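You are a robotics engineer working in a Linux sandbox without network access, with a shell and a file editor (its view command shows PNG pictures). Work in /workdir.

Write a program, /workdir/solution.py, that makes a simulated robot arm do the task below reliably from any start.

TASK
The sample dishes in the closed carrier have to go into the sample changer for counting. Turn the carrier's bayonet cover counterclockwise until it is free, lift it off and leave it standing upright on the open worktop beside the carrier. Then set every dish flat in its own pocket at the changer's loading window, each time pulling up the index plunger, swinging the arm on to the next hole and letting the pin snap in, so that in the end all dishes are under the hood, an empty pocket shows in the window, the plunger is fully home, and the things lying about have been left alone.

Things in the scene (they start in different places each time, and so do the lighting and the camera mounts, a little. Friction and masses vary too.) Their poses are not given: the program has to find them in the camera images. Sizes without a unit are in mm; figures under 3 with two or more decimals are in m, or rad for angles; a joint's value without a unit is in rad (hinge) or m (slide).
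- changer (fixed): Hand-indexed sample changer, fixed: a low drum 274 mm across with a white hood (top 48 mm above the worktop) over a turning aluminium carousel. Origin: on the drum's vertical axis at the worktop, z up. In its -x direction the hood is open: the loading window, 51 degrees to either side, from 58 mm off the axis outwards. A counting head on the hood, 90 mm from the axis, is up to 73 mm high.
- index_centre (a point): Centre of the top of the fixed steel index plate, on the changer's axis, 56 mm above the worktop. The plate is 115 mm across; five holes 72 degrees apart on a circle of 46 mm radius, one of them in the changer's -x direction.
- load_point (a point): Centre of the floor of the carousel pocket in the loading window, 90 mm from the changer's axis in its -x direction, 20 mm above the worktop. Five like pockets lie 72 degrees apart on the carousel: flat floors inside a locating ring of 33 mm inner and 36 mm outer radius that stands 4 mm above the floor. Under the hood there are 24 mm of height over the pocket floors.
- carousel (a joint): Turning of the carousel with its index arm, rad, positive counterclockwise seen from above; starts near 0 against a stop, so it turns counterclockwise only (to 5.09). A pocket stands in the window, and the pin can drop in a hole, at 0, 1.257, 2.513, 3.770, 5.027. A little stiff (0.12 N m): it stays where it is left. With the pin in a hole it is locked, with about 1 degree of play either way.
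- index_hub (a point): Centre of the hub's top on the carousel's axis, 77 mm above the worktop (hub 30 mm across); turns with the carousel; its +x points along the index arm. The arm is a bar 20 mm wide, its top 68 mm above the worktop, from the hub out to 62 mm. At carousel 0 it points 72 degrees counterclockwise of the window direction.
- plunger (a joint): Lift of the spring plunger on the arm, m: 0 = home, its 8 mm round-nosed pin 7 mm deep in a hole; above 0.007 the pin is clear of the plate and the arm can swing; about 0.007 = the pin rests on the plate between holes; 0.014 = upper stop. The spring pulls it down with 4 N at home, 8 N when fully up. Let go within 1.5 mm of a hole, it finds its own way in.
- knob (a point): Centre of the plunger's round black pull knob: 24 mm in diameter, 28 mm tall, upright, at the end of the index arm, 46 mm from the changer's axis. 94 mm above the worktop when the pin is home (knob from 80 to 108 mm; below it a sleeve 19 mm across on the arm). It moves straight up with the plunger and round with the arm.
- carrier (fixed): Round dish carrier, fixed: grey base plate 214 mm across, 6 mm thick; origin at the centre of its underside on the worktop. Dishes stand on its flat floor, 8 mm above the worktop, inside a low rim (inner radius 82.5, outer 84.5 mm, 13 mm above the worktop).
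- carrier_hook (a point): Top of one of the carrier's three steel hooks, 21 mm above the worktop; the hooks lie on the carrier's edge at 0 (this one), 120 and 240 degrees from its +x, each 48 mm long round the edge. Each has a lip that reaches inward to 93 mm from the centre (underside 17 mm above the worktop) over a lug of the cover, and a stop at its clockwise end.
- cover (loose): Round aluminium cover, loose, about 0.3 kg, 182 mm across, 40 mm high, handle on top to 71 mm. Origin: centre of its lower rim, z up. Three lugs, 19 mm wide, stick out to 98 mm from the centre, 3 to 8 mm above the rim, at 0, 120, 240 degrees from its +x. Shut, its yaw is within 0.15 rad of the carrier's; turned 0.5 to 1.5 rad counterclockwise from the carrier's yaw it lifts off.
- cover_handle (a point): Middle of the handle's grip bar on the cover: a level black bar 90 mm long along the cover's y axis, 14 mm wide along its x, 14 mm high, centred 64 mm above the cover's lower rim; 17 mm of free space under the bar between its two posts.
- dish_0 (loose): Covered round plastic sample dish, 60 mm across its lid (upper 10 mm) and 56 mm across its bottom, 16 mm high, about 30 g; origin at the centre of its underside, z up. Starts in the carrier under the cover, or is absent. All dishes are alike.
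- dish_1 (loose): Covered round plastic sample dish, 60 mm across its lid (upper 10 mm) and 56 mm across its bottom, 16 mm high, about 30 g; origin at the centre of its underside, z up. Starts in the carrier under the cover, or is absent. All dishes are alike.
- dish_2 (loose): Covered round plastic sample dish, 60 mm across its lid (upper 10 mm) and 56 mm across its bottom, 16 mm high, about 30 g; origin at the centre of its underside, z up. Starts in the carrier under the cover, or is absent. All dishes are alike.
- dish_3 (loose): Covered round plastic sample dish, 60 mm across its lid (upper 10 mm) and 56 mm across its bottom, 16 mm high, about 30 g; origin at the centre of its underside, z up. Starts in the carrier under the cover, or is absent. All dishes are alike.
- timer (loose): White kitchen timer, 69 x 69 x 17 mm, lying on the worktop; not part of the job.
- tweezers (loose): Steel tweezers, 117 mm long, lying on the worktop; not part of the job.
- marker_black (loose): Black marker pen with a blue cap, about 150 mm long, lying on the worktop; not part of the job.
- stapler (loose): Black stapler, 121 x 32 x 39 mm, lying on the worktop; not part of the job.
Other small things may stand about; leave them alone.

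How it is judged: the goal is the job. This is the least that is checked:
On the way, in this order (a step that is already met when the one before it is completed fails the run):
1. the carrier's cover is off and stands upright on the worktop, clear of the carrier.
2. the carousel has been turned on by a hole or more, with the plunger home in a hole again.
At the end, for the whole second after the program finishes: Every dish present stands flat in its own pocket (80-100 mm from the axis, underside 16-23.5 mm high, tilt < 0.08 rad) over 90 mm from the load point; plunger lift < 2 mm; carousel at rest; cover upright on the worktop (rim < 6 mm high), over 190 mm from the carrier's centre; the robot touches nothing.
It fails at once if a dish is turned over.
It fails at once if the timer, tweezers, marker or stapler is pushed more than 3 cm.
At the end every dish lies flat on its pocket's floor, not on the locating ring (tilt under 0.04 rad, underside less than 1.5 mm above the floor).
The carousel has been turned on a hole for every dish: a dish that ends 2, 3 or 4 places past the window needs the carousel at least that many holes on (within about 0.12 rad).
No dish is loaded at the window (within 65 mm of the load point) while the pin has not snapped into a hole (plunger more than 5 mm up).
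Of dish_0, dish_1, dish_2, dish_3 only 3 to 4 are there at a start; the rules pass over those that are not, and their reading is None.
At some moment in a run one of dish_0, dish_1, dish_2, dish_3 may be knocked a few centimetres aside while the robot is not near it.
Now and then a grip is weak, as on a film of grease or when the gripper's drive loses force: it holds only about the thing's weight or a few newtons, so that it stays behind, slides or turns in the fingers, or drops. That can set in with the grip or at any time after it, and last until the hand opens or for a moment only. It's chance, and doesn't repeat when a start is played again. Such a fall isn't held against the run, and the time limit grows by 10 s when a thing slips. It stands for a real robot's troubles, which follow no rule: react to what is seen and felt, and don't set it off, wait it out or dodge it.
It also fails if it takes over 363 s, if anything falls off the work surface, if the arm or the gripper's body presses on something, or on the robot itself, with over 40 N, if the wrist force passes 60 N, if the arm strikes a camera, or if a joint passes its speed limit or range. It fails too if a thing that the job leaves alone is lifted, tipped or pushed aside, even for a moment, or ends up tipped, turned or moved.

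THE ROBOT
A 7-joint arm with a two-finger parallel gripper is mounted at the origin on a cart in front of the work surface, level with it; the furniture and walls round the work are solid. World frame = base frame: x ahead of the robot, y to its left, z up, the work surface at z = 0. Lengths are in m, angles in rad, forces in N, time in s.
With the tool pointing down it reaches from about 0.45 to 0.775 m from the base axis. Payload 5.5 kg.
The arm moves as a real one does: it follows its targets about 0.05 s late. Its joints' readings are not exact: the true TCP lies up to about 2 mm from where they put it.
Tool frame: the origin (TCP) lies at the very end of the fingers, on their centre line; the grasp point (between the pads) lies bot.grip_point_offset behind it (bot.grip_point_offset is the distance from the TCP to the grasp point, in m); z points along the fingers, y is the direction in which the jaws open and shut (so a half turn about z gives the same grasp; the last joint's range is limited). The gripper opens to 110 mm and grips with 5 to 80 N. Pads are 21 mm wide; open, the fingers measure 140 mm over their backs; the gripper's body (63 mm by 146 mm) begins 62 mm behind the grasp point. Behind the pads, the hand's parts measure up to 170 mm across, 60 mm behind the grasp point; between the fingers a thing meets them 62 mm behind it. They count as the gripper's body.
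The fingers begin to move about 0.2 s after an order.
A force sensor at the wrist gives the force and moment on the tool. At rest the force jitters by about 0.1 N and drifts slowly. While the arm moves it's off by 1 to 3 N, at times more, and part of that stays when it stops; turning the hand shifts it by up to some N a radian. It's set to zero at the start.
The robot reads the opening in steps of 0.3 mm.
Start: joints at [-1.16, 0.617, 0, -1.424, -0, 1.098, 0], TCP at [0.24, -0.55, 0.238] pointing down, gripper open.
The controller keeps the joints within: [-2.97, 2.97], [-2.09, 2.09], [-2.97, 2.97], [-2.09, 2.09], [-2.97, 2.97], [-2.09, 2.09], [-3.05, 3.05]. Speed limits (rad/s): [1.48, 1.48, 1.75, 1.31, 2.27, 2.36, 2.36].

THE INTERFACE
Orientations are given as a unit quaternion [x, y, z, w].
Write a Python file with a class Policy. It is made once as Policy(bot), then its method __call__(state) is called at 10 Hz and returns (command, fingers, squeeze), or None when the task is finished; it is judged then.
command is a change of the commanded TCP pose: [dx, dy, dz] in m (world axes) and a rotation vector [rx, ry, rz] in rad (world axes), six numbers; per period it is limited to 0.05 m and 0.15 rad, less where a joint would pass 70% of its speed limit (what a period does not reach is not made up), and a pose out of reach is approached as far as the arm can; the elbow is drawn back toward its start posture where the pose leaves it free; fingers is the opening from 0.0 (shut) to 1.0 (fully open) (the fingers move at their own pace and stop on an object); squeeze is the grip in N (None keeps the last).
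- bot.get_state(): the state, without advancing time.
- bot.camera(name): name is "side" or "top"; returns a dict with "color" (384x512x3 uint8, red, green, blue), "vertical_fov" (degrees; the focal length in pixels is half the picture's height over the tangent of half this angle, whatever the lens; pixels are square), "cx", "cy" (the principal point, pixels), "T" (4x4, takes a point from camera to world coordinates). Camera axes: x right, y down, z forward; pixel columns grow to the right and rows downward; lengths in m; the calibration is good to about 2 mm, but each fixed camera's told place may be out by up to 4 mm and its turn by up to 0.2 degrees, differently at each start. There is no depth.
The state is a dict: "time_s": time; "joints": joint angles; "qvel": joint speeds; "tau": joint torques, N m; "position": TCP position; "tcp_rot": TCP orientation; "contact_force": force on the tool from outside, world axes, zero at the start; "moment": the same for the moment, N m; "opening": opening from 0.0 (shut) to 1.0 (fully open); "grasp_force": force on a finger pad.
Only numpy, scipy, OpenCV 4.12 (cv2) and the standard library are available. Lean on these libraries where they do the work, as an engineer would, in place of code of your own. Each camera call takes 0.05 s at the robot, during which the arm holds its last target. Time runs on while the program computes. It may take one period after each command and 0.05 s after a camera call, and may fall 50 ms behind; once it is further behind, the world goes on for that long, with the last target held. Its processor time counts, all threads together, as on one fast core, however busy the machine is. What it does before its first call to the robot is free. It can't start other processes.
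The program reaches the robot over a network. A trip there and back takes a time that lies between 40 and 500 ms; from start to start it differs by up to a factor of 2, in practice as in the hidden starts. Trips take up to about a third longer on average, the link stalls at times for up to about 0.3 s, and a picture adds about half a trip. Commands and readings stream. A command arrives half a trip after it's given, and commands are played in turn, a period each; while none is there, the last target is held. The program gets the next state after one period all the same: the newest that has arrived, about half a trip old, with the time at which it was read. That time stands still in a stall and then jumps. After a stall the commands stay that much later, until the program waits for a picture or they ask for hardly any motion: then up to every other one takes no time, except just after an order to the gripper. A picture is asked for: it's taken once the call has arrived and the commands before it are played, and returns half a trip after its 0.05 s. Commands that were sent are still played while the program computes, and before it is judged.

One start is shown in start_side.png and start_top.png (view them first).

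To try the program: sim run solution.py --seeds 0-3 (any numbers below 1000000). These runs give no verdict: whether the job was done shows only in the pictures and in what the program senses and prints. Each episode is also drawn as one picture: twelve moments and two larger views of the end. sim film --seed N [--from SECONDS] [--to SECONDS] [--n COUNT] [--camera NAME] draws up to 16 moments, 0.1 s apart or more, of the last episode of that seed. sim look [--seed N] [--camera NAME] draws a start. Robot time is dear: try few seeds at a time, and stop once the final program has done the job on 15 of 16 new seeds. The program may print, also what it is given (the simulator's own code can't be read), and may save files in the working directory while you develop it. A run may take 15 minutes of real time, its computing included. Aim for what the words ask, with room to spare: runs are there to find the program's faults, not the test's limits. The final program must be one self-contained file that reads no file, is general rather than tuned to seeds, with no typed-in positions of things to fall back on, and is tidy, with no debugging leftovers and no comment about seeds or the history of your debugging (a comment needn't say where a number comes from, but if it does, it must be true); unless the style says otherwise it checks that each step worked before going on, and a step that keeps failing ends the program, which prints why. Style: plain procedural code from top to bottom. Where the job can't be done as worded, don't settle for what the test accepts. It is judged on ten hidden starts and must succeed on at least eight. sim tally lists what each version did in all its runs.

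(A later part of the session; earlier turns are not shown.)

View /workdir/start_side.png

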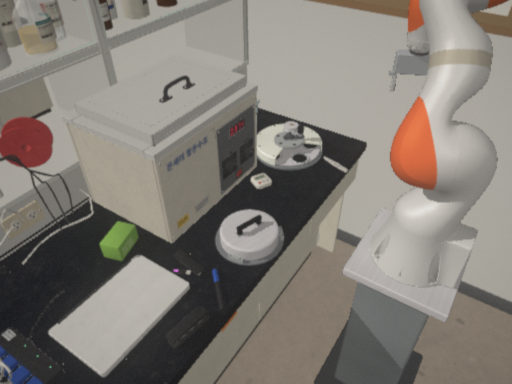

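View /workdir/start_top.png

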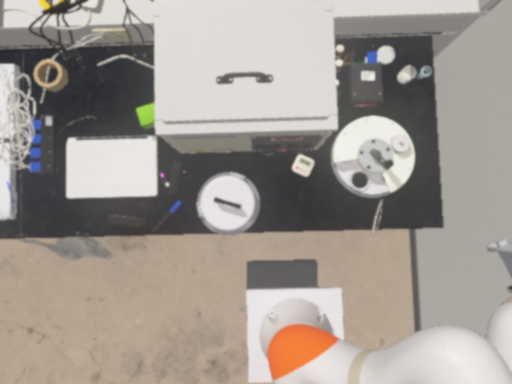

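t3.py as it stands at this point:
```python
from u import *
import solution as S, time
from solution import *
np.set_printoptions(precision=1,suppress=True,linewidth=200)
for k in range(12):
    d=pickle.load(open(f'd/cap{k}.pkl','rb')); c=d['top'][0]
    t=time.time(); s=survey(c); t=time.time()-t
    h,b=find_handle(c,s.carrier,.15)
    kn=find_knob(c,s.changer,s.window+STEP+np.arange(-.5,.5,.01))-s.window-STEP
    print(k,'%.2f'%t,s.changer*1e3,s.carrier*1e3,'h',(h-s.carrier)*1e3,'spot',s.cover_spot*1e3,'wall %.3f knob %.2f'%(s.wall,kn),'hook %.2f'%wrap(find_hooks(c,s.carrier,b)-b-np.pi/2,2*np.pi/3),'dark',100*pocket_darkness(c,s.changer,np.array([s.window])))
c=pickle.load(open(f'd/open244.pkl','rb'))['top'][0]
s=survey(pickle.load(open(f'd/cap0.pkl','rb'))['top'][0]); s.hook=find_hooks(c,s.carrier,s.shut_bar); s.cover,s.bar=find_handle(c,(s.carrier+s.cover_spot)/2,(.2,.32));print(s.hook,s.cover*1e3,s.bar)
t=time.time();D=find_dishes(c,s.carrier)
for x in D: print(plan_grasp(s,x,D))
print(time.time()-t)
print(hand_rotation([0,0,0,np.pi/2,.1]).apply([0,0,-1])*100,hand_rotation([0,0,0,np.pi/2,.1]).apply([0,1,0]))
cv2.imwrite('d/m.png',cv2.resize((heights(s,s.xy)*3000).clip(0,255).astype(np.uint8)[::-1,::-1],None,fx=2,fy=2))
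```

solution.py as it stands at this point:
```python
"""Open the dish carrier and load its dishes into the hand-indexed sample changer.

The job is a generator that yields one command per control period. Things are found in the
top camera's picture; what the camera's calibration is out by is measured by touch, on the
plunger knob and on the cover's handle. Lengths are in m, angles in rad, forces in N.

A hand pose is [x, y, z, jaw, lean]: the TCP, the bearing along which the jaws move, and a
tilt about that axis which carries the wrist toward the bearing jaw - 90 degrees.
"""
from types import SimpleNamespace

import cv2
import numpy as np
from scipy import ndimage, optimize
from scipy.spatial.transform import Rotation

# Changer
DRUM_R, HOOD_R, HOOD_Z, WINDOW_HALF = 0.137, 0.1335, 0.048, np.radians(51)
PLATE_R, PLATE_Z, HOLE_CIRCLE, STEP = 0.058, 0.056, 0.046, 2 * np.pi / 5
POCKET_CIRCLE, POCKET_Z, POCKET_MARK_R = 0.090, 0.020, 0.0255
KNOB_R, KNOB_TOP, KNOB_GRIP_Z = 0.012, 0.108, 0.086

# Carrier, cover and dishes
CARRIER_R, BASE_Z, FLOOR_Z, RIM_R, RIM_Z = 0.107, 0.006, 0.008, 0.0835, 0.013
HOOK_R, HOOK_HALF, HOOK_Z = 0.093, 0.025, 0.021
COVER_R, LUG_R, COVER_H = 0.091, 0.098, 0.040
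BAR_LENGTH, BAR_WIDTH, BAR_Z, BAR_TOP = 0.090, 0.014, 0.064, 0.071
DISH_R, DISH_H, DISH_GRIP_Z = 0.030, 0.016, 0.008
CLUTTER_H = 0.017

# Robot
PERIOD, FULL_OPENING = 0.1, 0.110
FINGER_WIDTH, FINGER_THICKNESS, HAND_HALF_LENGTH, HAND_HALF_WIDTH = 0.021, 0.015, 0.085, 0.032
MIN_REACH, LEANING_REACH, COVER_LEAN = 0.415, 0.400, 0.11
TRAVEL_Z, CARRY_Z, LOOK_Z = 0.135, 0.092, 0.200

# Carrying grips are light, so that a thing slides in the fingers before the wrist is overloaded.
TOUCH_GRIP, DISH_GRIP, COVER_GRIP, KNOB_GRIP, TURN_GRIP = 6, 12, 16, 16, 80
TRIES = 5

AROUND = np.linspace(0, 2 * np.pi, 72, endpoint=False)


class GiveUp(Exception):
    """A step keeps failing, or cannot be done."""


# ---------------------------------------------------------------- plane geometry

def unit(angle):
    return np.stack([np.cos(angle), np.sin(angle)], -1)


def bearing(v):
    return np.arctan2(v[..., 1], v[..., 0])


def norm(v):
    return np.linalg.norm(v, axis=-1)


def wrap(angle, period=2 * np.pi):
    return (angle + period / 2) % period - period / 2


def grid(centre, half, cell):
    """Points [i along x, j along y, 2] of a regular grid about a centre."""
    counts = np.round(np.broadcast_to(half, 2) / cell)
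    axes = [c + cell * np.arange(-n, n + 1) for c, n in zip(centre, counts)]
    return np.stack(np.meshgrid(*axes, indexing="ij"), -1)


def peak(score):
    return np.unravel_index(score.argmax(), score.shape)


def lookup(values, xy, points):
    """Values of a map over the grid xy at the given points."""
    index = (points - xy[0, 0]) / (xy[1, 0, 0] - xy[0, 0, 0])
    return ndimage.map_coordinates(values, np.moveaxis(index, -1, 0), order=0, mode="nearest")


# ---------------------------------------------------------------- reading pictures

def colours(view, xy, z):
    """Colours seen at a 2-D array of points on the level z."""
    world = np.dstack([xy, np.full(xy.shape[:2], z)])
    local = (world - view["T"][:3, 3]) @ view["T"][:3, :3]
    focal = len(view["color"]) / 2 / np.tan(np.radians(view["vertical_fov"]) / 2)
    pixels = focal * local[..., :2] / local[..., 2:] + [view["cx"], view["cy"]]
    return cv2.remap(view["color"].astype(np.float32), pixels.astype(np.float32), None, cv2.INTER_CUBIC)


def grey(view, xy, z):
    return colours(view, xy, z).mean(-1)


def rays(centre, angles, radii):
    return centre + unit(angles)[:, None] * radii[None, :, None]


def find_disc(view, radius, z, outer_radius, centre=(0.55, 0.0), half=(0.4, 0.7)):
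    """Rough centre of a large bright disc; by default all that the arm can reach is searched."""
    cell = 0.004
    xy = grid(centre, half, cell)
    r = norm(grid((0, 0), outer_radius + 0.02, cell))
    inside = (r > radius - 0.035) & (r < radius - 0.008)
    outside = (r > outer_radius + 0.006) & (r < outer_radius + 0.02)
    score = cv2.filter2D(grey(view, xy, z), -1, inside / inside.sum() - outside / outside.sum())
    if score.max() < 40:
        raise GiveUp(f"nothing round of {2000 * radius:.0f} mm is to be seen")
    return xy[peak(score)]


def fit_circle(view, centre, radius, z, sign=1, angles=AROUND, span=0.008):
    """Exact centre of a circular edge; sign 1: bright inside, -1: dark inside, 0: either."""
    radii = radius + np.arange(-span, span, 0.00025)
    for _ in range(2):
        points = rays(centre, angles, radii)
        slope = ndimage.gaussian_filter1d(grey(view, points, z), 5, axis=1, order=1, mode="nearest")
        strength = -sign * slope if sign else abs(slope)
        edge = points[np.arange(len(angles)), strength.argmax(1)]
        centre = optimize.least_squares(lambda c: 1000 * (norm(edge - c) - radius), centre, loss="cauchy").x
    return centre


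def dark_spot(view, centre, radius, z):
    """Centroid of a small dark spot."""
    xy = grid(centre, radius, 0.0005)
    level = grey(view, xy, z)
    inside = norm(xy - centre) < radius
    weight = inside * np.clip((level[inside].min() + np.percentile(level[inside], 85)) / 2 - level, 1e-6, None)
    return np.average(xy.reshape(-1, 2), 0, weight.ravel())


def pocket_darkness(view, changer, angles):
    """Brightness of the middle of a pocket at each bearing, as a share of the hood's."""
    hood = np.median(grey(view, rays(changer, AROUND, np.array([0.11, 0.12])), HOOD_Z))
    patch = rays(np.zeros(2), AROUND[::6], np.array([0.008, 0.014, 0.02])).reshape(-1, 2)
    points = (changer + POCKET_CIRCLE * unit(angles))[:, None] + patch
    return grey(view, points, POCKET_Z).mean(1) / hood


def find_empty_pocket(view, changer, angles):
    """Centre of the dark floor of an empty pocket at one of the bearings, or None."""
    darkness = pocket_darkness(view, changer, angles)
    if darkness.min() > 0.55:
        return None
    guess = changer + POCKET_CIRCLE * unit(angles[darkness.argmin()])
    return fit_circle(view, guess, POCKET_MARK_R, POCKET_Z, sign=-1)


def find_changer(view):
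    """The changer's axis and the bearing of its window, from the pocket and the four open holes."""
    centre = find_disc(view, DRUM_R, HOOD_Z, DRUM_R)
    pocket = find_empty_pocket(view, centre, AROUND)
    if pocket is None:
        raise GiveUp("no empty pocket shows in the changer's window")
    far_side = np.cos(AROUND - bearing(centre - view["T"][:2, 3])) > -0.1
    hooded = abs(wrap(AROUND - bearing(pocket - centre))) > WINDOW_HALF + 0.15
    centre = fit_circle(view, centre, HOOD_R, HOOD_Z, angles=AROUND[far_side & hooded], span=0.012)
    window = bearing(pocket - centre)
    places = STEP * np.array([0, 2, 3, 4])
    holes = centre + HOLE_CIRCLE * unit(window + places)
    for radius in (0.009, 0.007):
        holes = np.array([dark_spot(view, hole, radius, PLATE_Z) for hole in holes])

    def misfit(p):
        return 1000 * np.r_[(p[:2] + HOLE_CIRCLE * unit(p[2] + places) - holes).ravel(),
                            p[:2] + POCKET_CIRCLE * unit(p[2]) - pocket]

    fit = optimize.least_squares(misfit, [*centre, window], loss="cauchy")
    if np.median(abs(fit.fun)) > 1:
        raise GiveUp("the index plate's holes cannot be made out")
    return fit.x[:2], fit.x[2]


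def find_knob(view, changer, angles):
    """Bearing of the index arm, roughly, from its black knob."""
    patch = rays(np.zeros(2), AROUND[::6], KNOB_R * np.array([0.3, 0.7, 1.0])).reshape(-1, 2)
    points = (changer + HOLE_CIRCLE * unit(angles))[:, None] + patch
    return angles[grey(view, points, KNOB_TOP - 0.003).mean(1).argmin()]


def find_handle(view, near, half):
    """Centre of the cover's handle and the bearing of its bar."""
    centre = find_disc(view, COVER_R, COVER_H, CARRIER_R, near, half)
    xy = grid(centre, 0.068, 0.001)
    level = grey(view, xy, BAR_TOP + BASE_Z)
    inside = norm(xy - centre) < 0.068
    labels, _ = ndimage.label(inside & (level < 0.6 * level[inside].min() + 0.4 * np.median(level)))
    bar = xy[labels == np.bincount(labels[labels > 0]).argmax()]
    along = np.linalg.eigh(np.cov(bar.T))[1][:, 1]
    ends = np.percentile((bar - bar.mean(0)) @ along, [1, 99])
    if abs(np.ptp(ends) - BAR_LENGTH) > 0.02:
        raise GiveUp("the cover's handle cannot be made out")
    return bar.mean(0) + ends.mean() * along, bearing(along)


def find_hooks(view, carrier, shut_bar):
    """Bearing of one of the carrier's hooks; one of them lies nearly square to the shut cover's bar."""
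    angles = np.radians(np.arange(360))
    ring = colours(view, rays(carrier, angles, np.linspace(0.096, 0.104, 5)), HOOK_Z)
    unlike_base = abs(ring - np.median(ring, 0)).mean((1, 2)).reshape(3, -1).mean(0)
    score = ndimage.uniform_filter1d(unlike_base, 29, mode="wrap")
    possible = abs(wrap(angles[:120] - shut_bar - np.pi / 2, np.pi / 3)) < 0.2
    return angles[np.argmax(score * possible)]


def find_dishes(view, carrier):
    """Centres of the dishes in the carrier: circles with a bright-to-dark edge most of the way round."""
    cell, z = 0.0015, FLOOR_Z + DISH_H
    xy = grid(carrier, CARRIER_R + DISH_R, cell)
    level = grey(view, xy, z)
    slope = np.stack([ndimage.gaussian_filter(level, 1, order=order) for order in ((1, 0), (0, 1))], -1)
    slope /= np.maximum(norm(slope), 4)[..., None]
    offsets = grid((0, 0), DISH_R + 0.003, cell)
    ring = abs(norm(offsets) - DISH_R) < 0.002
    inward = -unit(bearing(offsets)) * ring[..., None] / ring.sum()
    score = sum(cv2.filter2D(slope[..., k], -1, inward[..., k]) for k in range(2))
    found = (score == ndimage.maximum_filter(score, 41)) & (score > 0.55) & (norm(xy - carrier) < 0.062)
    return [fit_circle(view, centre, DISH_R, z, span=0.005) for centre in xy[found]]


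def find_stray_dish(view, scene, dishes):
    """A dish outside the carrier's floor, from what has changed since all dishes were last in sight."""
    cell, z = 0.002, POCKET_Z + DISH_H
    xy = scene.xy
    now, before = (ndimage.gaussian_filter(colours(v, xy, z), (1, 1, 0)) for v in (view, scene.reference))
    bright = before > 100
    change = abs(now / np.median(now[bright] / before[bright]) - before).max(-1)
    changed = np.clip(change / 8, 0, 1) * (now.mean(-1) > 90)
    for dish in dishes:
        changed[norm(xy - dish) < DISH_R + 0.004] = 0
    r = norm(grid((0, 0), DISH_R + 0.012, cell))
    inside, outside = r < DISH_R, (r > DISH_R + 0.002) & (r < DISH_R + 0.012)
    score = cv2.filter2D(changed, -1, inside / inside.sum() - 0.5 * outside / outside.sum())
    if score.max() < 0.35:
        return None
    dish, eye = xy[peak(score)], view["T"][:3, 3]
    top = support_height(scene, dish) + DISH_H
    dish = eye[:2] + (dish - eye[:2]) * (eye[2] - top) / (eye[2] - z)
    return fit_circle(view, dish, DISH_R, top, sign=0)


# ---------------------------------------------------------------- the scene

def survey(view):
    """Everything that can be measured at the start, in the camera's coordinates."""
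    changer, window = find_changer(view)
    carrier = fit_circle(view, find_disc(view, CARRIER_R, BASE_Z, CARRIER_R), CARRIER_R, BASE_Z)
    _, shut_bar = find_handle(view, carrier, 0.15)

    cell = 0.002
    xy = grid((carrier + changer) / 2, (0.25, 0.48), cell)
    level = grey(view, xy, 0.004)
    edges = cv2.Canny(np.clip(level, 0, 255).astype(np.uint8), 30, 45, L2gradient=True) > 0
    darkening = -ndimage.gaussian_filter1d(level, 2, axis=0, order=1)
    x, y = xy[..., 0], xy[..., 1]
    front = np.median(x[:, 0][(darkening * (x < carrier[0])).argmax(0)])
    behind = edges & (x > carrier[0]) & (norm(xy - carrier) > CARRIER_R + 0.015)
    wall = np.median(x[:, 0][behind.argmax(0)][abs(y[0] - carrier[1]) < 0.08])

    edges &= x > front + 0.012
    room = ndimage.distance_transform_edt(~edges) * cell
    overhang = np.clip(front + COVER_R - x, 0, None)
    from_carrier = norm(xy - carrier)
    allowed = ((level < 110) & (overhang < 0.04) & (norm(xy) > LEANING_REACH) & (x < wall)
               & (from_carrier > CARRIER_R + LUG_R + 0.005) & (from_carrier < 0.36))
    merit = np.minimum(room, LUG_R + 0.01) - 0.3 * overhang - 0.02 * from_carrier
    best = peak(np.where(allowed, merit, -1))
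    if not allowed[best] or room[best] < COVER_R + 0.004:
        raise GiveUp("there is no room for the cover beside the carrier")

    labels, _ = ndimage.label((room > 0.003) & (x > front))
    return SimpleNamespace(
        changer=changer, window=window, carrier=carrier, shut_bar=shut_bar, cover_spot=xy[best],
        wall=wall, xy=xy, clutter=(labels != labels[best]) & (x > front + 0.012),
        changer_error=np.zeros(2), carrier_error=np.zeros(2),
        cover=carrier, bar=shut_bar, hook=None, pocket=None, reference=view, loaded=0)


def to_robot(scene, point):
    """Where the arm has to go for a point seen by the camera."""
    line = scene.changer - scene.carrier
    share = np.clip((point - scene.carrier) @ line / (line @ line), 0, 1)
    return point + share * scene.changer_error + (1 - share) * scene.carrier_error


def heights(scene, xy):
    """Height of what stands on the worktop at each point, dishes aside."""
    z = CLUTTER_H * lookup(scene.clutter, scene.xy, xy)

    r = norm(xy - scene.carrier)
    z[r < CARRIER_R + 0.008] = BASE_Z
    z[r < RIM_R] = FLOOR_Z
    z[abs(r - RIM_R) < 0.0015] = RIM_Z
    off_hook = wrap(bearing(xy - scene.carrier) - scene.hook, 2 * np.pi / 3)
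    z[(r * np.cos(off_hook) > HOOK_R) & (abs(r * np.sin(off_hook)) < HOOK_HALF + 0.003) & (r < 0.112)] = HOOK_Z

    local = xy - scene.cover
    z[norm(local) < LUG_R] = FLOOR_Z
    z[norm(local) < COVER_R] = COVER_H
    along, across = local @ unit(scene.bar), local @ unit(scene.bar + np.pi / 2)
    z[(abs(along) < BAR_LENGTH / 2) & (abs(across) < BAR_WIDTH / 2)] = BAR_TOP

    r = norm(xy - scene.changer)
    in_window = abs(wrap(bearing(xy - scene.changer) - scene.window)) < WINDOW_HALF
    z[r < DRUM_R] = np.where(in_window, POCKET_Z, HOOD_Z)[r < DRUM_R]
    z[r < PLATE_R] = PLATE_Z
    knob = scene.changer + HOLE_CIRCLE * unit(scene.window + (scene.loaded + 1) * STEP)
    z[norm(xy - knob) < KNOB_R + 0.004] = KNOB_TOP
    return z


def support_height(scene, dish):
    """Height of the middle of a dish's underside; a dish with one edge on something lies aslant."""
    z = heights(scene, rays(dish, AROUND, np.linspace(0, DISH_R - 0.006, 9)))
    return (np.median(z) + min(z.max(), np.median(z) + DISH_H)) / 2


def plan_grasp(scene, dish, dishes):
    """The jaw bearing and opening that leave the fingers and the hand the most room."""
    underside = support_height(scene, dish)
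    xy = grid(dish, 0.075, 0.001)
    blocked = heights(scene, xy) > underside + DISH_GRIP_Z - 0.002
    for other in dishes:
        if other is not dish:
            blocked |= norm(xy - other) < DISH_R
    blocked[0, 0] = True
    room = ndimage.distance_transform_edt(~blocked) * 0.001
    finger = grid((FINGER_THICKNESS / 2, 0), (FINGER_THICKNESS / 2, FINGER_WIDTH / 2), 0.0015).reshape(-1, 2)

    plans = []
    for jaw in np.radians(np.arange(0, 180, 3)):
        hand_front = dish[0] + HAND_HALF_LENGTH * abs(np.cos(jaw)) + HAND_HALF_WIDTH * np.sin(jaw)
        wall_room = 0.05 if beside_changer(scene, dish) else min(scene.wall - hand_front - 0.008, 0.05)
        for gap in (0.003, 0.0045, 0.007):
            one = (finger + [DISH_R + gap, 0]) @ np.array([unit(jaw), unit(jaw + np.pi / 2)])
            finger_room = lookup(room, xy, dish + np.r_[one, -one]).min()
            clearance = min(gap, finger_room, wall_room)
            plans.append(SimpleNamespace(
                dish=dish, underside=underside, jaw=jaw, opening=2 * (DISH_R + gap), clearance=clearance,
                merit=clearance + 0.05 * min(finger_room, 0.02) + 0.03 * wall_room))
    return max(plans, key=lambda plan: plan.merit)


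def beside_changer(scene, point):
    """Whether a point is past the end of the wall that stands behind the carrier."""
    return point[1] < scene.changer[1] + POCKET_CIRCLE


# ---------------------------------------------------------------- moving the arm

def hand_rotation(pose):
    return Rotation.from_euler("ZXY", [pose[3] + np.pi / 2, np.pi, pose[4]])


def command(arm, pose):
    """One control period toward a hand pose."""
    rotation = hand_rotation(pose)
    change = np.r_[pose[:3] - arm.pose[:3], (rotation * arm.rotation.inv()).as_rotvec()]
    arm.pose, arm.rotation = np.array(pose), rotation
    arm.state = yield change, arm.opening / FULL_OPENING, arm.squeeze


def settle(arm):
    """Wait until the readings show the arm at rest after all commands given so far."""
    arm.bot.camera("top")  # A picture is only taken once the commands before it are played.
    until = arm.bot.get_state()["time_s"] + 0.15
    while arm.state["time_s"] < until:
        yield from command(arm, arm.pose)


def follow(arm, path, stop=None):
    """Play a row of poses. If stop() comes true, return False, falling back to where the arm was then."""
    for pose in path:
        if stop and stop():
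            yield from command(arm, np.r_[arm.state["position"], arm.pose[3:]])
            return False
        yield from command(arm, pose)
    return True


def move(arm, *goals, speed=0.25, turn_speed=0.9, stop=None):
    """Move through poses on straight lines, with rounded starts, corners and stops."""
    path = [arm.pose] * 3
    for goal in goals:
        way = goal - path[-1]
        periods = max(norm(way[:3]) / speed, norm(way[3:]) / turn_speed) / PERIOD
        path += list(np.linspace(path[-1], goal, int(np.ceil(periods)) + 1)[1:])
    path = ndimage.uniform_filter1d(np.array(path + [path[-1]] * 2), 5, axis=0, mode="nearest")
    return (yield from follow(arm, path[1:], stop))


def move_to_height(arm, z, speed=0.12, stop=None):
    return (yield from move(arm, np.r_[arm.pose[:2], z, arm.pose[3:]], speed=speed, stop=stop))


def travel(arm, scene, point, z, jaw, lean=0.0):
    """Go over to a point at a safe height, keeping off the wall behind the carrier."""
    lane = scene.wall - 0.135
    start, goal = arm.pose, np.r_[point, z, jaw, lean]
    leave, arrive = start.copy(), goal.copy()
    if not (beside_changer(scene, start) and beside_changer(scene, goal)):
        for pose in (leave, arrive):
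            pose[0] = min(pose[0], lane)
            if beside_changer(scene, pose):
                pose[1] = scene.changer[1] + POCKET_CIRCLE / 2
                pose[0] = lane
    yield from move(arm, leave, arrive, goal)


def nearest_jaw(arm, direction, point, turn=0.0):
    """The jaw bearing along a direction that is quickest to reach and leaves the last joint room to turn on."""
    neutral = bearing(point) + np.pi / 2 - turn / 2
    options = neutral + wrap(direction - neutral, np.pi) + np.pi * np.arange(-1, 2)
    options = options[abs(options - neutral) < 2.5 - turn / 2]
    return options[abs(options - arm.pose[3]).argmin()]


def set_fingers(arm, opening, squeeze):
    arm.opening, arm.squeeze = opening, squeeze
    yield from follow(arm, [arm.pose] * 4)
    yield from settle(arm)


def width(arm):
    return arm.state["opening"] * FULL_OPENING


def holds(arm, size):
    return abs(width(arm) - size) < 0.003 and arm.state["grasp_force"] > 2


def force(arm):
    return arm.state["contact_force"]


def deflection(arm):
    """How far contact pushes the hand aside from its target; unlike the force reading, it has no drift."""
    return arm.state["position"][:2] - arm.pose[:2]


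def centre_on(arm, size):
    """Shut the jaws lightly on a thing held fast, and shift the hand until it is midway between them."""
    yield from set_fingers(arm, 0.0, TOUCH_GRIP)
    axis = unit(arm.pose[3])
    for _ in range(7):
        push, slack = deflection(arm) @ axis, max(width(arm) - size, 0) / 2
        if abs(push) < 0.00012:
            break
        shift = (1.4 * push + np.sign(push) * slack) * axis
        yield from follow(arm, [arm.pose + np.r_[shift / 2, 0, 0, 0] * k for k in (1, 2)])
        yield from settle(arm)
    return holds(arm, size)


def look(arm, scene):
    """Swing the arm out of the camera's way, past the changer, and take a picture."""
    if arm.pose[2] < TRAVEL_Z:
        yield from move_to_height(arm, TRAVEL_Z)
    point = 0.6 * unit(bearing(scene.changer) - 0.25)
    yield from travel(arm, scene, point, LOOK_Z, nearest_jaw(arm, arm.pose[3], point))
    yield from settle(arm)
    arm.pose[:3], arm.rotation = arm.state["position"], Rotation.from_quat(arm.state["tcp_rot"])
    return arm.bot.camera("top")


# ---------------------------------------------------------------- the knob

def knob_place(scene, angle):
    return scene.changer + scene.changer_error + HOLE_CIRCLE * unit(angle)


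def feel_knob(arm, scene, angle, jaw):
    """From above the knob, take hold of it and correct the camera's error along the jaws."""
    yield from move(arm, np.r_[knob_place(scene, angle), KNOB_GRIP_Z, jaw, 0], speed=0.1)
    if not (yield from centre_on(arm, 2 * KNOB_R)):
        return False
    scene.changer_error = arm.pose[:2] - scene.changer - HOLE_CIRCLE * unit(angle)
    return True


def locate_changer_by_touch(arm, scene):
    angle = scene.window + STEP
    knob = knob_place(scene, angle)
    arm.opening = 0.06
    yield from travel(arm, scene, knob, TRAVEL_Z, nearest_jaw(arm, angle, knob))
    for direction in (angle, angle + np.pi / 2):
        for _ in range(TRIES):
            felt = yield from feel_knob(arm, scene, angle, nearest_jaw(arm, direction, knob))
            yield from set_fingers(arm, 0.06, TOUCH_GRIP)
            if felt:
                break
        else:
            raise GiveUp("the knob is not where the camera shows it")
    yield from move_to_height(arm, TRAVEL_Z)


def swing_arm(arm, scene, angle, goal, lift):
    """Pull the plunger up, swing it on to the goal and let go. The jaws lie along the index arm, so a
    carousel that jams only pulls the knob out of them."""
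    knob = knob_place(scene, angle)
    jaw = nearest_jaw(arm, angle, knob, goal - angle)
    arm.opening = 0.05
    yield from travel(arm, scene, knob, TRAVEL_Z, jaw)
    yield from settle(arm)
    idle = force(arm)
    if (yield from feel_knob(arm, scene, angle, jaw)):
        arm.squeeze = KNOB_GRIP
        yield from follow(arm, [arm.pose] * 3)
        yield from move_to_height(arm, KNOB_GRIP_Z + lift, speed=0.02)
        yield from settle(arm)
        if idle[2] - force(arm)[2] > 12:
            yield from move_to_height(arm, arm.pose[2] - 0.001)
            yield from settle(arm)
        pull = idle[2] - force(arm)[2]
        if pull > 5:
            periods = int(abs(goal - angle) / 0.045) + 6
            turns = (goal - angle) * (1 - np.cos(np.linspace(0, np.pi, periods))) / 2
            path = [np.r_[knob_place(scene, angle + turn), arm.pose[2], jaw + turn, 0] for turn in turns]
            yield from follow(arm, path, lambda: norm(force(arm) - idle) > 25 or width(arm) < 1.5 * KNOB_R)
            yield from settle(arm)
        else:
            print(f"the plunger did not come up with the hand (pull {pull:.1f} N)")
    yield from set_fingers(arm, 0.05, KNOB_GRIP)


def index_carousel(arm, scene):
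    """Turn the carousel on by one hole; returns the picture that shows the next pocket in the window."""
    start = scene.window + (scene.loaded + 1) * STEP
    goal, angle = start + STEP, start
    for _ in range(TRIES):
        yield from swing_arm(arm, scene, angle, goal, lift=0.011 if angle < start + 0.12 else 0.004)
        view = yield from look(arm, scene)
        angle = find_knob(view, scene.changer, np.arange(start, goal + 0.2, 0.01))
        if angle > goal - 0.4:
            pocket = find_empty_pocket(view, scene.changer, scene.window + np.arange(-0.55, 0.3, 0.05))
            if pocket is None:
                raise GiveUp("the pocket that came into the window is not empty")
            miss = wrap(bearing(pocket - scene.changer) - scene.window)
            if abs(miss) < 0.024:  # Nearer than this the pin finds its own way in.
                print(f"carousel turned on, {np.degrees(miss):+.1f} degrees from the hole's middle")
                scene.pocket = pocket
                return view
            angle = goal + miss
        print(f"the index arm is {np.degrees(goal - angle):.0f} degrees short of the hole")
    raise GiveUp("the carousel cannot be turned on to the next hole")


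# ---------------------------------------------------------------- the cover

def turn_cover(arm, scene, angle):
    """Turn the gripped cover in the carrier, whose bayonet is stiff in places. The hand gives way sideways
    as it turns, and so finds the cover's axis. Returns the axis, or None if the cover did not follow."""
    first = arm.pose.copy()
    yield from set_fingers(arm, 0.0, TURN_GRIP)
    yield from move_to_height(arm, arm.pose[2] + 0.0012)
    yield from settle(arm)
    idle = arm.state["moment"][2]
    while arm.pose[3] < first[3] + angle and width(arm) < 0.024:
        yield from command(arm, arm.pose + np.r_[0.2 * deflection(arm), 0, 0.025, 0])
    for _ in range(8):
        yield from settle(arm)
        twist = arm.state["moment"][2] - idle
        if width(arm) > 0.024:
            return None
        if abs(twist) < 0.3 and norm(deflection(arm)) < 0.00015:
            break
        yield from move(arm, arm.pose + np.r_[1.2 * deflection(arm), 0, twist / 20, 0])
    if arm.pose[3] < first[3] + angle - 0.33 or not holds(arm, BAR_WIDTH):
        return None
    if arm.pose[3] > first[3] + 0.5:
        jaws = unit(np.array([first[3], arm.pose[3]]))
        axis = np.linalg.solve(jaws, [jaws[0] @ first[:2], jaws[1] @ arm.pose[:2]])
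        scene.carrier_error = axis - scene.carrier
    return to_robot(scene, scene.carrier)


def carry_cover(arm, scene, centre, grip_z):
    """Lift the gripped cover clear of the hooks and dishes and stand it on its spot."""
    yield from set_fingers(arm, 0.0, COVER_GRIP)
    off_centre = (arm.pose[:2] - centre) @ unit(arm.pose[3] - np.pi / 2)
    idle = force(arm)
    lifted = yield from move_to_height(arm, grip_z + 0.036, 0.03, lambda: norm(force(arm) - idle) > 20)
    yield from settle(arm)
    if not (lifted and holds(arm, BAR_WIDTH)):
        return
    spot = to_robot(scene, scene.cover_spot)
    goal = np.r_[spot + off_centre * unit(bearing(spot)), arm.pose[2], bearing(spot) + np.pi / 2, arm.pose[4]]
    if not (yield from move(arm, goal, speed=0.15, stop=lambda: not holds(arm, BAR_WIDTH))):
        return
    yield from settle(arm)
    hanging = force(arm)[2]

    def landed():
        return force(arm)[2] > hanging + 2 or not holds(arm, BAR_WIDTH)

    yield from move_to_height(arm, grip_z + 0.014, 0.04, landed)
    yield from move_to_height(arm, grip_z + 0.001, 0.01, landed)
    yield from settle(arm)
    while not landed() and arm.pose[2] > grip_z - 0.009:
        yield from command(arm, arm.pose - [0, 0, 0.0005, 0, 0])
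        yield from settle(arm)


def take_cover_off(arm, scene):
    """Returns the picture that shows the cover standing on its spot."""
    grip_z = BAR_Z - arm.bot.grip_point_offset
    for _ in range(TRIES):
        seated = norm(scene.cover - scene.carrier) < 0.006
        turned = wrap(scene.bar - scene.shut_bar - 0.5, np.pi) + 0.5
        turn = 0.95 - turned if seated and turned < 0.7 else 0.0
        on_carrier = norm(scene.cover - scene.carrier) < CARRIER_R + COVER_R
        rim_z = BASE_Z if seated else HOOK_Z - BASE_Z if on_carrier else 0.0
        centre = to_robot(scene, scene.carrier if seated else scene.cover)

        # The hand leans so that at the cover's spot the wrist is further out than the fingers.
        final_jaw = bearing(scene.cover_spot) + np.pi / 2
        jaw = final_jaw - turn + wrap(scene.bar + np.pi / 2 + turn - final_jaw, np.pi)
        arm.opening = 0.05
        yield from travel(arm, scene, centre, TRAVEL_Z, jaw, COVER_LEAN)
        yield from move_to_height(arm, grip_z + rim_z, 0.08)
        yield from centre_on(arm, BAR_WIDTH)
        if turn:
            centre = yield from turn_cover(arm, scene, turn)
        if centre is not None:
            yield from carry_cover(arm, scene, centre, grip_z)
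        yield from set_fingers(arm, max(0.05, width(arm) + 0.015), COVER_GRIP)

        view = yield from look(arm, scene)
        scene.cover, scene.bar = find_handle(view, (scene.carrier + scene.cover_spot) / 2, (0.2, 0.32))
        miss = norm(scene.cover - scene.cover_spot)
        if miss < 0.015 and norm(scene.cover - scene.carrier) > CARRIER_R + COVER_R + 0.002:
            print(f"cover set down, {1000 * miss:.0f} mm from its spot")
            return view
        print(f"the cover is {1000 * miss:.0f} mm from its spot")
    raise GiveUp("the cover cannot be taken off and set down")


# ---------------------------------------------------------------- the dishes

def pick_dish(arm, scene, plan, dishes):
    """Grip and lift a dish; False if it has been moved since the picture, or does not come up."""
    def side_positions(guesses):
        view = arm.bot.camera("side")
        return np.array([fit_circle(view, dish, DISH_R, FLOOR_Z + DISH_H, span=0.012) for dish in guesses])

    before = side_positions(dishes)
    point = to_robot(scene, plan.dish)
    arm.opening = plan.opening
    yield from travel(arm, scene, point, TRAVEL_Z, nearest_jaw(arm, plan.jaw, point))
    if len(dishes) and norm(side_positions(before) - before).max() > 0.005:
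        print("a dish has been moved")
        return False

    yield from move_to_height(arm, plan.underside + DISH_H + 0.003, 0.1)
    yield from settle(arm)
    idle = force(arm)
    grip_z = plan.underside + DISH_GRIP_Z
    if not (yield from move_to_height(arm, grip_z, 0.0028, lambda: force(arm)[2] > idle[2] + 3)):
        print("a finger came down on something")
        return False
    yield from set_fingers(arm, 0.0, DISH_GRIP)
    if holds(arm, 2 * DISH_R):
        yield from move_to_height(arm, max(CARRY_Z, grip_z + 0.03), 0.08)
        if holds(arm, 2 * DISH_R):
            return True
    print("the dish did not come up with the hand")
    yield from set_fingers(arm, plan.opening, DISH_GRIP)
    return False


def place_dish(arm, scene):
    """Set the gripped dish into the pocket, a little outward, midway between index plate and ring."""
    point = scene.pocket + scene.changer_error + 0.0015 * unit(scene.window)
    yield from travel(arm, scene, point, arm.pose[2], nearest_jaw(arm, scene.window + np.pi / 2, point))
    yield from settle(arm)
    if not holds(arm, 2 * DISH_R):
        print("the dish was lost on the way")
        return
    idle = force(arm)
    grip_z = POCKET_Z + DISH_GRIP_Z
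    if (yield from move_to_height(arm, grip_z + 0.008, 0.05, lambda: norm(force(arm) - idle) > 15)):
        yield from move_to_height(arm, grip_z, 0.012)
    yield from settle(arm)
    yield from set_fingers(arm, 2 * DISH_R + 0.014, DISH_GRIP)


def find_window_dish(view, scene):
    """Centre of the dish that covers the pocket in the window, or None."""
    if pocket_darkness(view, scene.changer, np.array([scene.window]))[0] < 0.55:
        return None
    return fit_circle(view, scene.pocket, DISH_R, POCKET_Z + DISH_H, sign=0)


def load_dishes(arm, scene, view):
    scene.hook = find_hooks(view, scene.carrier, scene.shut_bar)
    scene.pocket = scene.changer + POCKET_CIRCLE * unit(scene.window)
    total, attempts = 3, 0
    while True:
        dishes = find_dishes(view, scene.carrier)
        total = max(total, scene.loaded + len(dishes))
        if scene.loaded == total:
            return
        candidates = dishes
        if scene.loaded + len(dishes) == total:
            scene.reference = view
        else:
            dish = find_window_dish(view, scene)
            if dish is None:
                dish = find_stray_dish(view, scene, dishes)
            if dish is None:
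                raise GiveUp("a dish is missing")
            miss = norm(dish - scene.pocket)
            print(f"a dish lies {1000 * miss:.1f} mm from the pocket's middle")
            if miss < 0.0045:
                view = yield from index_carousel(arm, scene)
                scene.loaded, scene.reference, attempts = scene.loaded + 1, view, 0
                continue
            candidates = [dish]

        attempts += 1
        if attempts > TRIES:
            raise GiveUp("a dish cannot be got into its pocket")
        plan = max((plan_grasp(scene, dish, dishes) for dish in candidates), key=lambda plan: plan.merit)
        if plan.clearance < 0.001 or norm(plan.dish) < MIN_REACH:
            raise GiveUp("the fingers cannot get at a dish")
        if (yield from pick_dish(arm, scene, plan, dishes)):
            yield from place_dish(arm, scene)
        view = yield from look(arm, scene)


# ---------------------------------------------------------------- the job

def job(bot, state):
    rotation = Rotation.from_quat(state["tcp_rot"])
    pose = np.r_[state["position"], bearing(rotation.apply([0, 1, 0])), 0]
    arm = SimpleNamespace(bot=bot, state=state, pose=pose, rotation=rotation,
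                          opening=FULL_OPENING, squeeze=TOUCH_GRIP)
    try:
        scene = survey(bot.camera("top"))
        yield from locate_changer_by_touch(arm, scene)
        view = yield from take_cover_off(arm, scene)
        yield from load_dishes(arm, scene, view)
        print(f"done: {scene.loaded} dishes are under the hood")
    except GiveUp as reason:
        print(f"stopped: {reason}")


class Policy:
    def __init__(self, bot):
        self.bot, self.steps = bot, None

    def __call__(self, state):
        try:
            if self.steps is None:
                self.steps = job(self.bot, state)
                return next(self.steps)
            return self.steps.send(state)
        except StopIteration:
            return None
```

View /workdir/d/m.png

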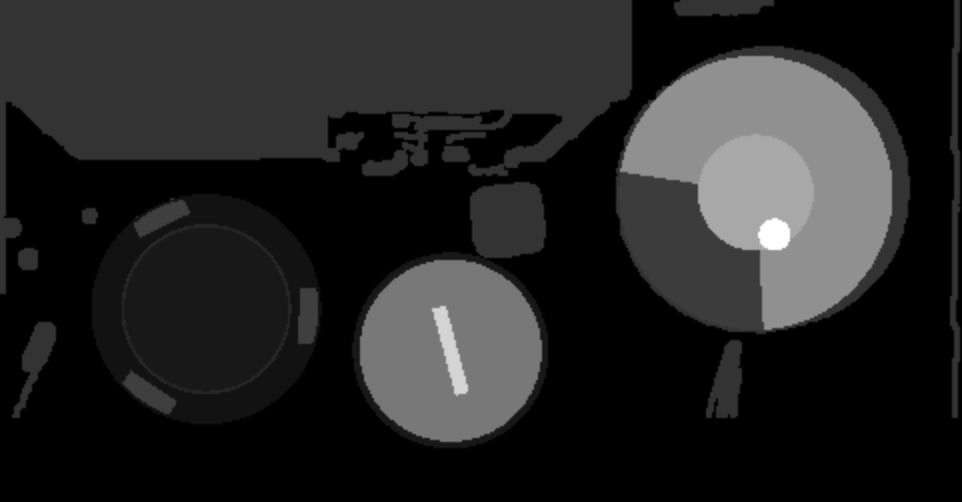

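```bash
cd /workdir; python3 - <<'E'
s=open('solution.py').read()
s=s.replace('''    for _ in range(TRIES):
        seated = norm(scene.cover - scene.carrier) < 0.006
''','''    for attempt in range(TRIES):
        seated = norm(scene.cover - scene.carrier) < 0.008
''').replace('''        rim_z = BASE_Z if seated else HOOK_Z - BASE_Z if on_carrier else 0.0
''','').replace('''        yield from move_to_height(arm, grip_z + rim_z, 0.08)
''','''        z = grip_z + BASE_Z * on_carrier
        if attempt == 0:
            yield from move_to_height(arm, z, 0.08)
        elif not (yield from feel_down(arm, COVER_H + FLOOR_Z + DISH_H + 0.005, z)):
            yield from move_to_height(arm, arm.pose[2] + grip_z - COVER_H)  # It lies on top of something.
''').replace('''    yield from move_to_height(arm, plan.underside + DISH_H + 0.003, 0.1)
    yield from settle(arm)
    idle = force(arm)
    grip_z = plan.underside + DISH_GRIP_Z
    if not (yield from move_to_height(arm, grip_z, 0.0028, lambda: force(arm)[2] > idle[2] + 3)):
''','''    grip_z = plan.underside + DISH_GRIP_Z
    if not (yield from feel_down(arm, plan.underside + DISH_H + 0.003, grip_z)):
''').replace('''def centre_on(arm''','''def feel_down(arm, clear_z, z):
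    """Lower the open hand, below clear_z so slowly that it can stop on a touch. False if it touched."""
    yield from move_to_height(arm, clear_z, 0.1)
    yield from settle(arm)
    idle = force(arm)[2]
    return (yield from move_to_height(arm, z, 0.0028, lambda: force(arm)[2] > idle + 3))


def centre_on(arm''').replace('''    patch = rays(np.zeros(2), AROUND[::6], KNOB_R * np.array([0.3, 0.7, 1.0])).reshape(-1, 2)
    points = (changer + HOLE_CIRCLE * unit(angles))[:, None] + patch
    return angles[grey(view, points, KNOB_TOP - 0.003).mean(1).argmin()]
''','''    knobs = (changer + HOLE_CIRCLE * unit(angles))[:, None]
    far_side = unit(bearing(changer - view["T"][:2, 3]) + np.linspace(-1.6, 1.6, 17))
    inside, outside = (grey(view, knobs + r * far_side, KNOB_TOP) for r in (KNOB_R - 0.004, KNOB_R + 0.004))
    return angles[np.log(outside / inside).mean(1).argmax()]
''')
open('solution.py','w').write(s)
E
python3 t3.py | grep -o "knob [-0-9.]*" | xargs; sim run dev.py --seeds 0
```

```text
knob -0.13 knob -0.10 knob -0.10 knob -0.08 knob -0.10 knob -0.12 knob -0.09 knob -0.08 knob -0.09 knob -0.09 knob -0.12 knob -0.13
seed 0: ran (200.68 s, 0.32 s of it while the program computed)
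  peaks (forces smoothed over 0.04 s; joint_speed as a share of its limit): {'wrist_N': 19.5, 'joint_speed': 0.5}
  printed:
    d/run_2701.pkl
    40.7 cover set down, 1 mm from its spot
    44.7 a dish has been moved
    73.1 a dish lies 2.5 mm from the pocket's middle
    86.1 carousel turned on, -0.0 degrees from the hole's middle
    110.1 a dish lies 4.3 mm from the pocket's middle
    124.5 carousel turned on, -0.4 degrees from the hole's middle
    148.3 a dish lies 3.3 mm from the pocket's middle
    162.5 carousel turned on, -0.9 degrees from the hole's middle
    185.9 a dish lies 0.6 mm from the pocket's middle
    199.3 carousel turned on, -0.8 degrees from the hole's middle
    199.3 done: 4 dishes are under the hood
    err [-1.   1.7] [-2.8 -0.6]
seed 0 drawn, picture: /workdir/pics/film_18_0.png
1 run
```

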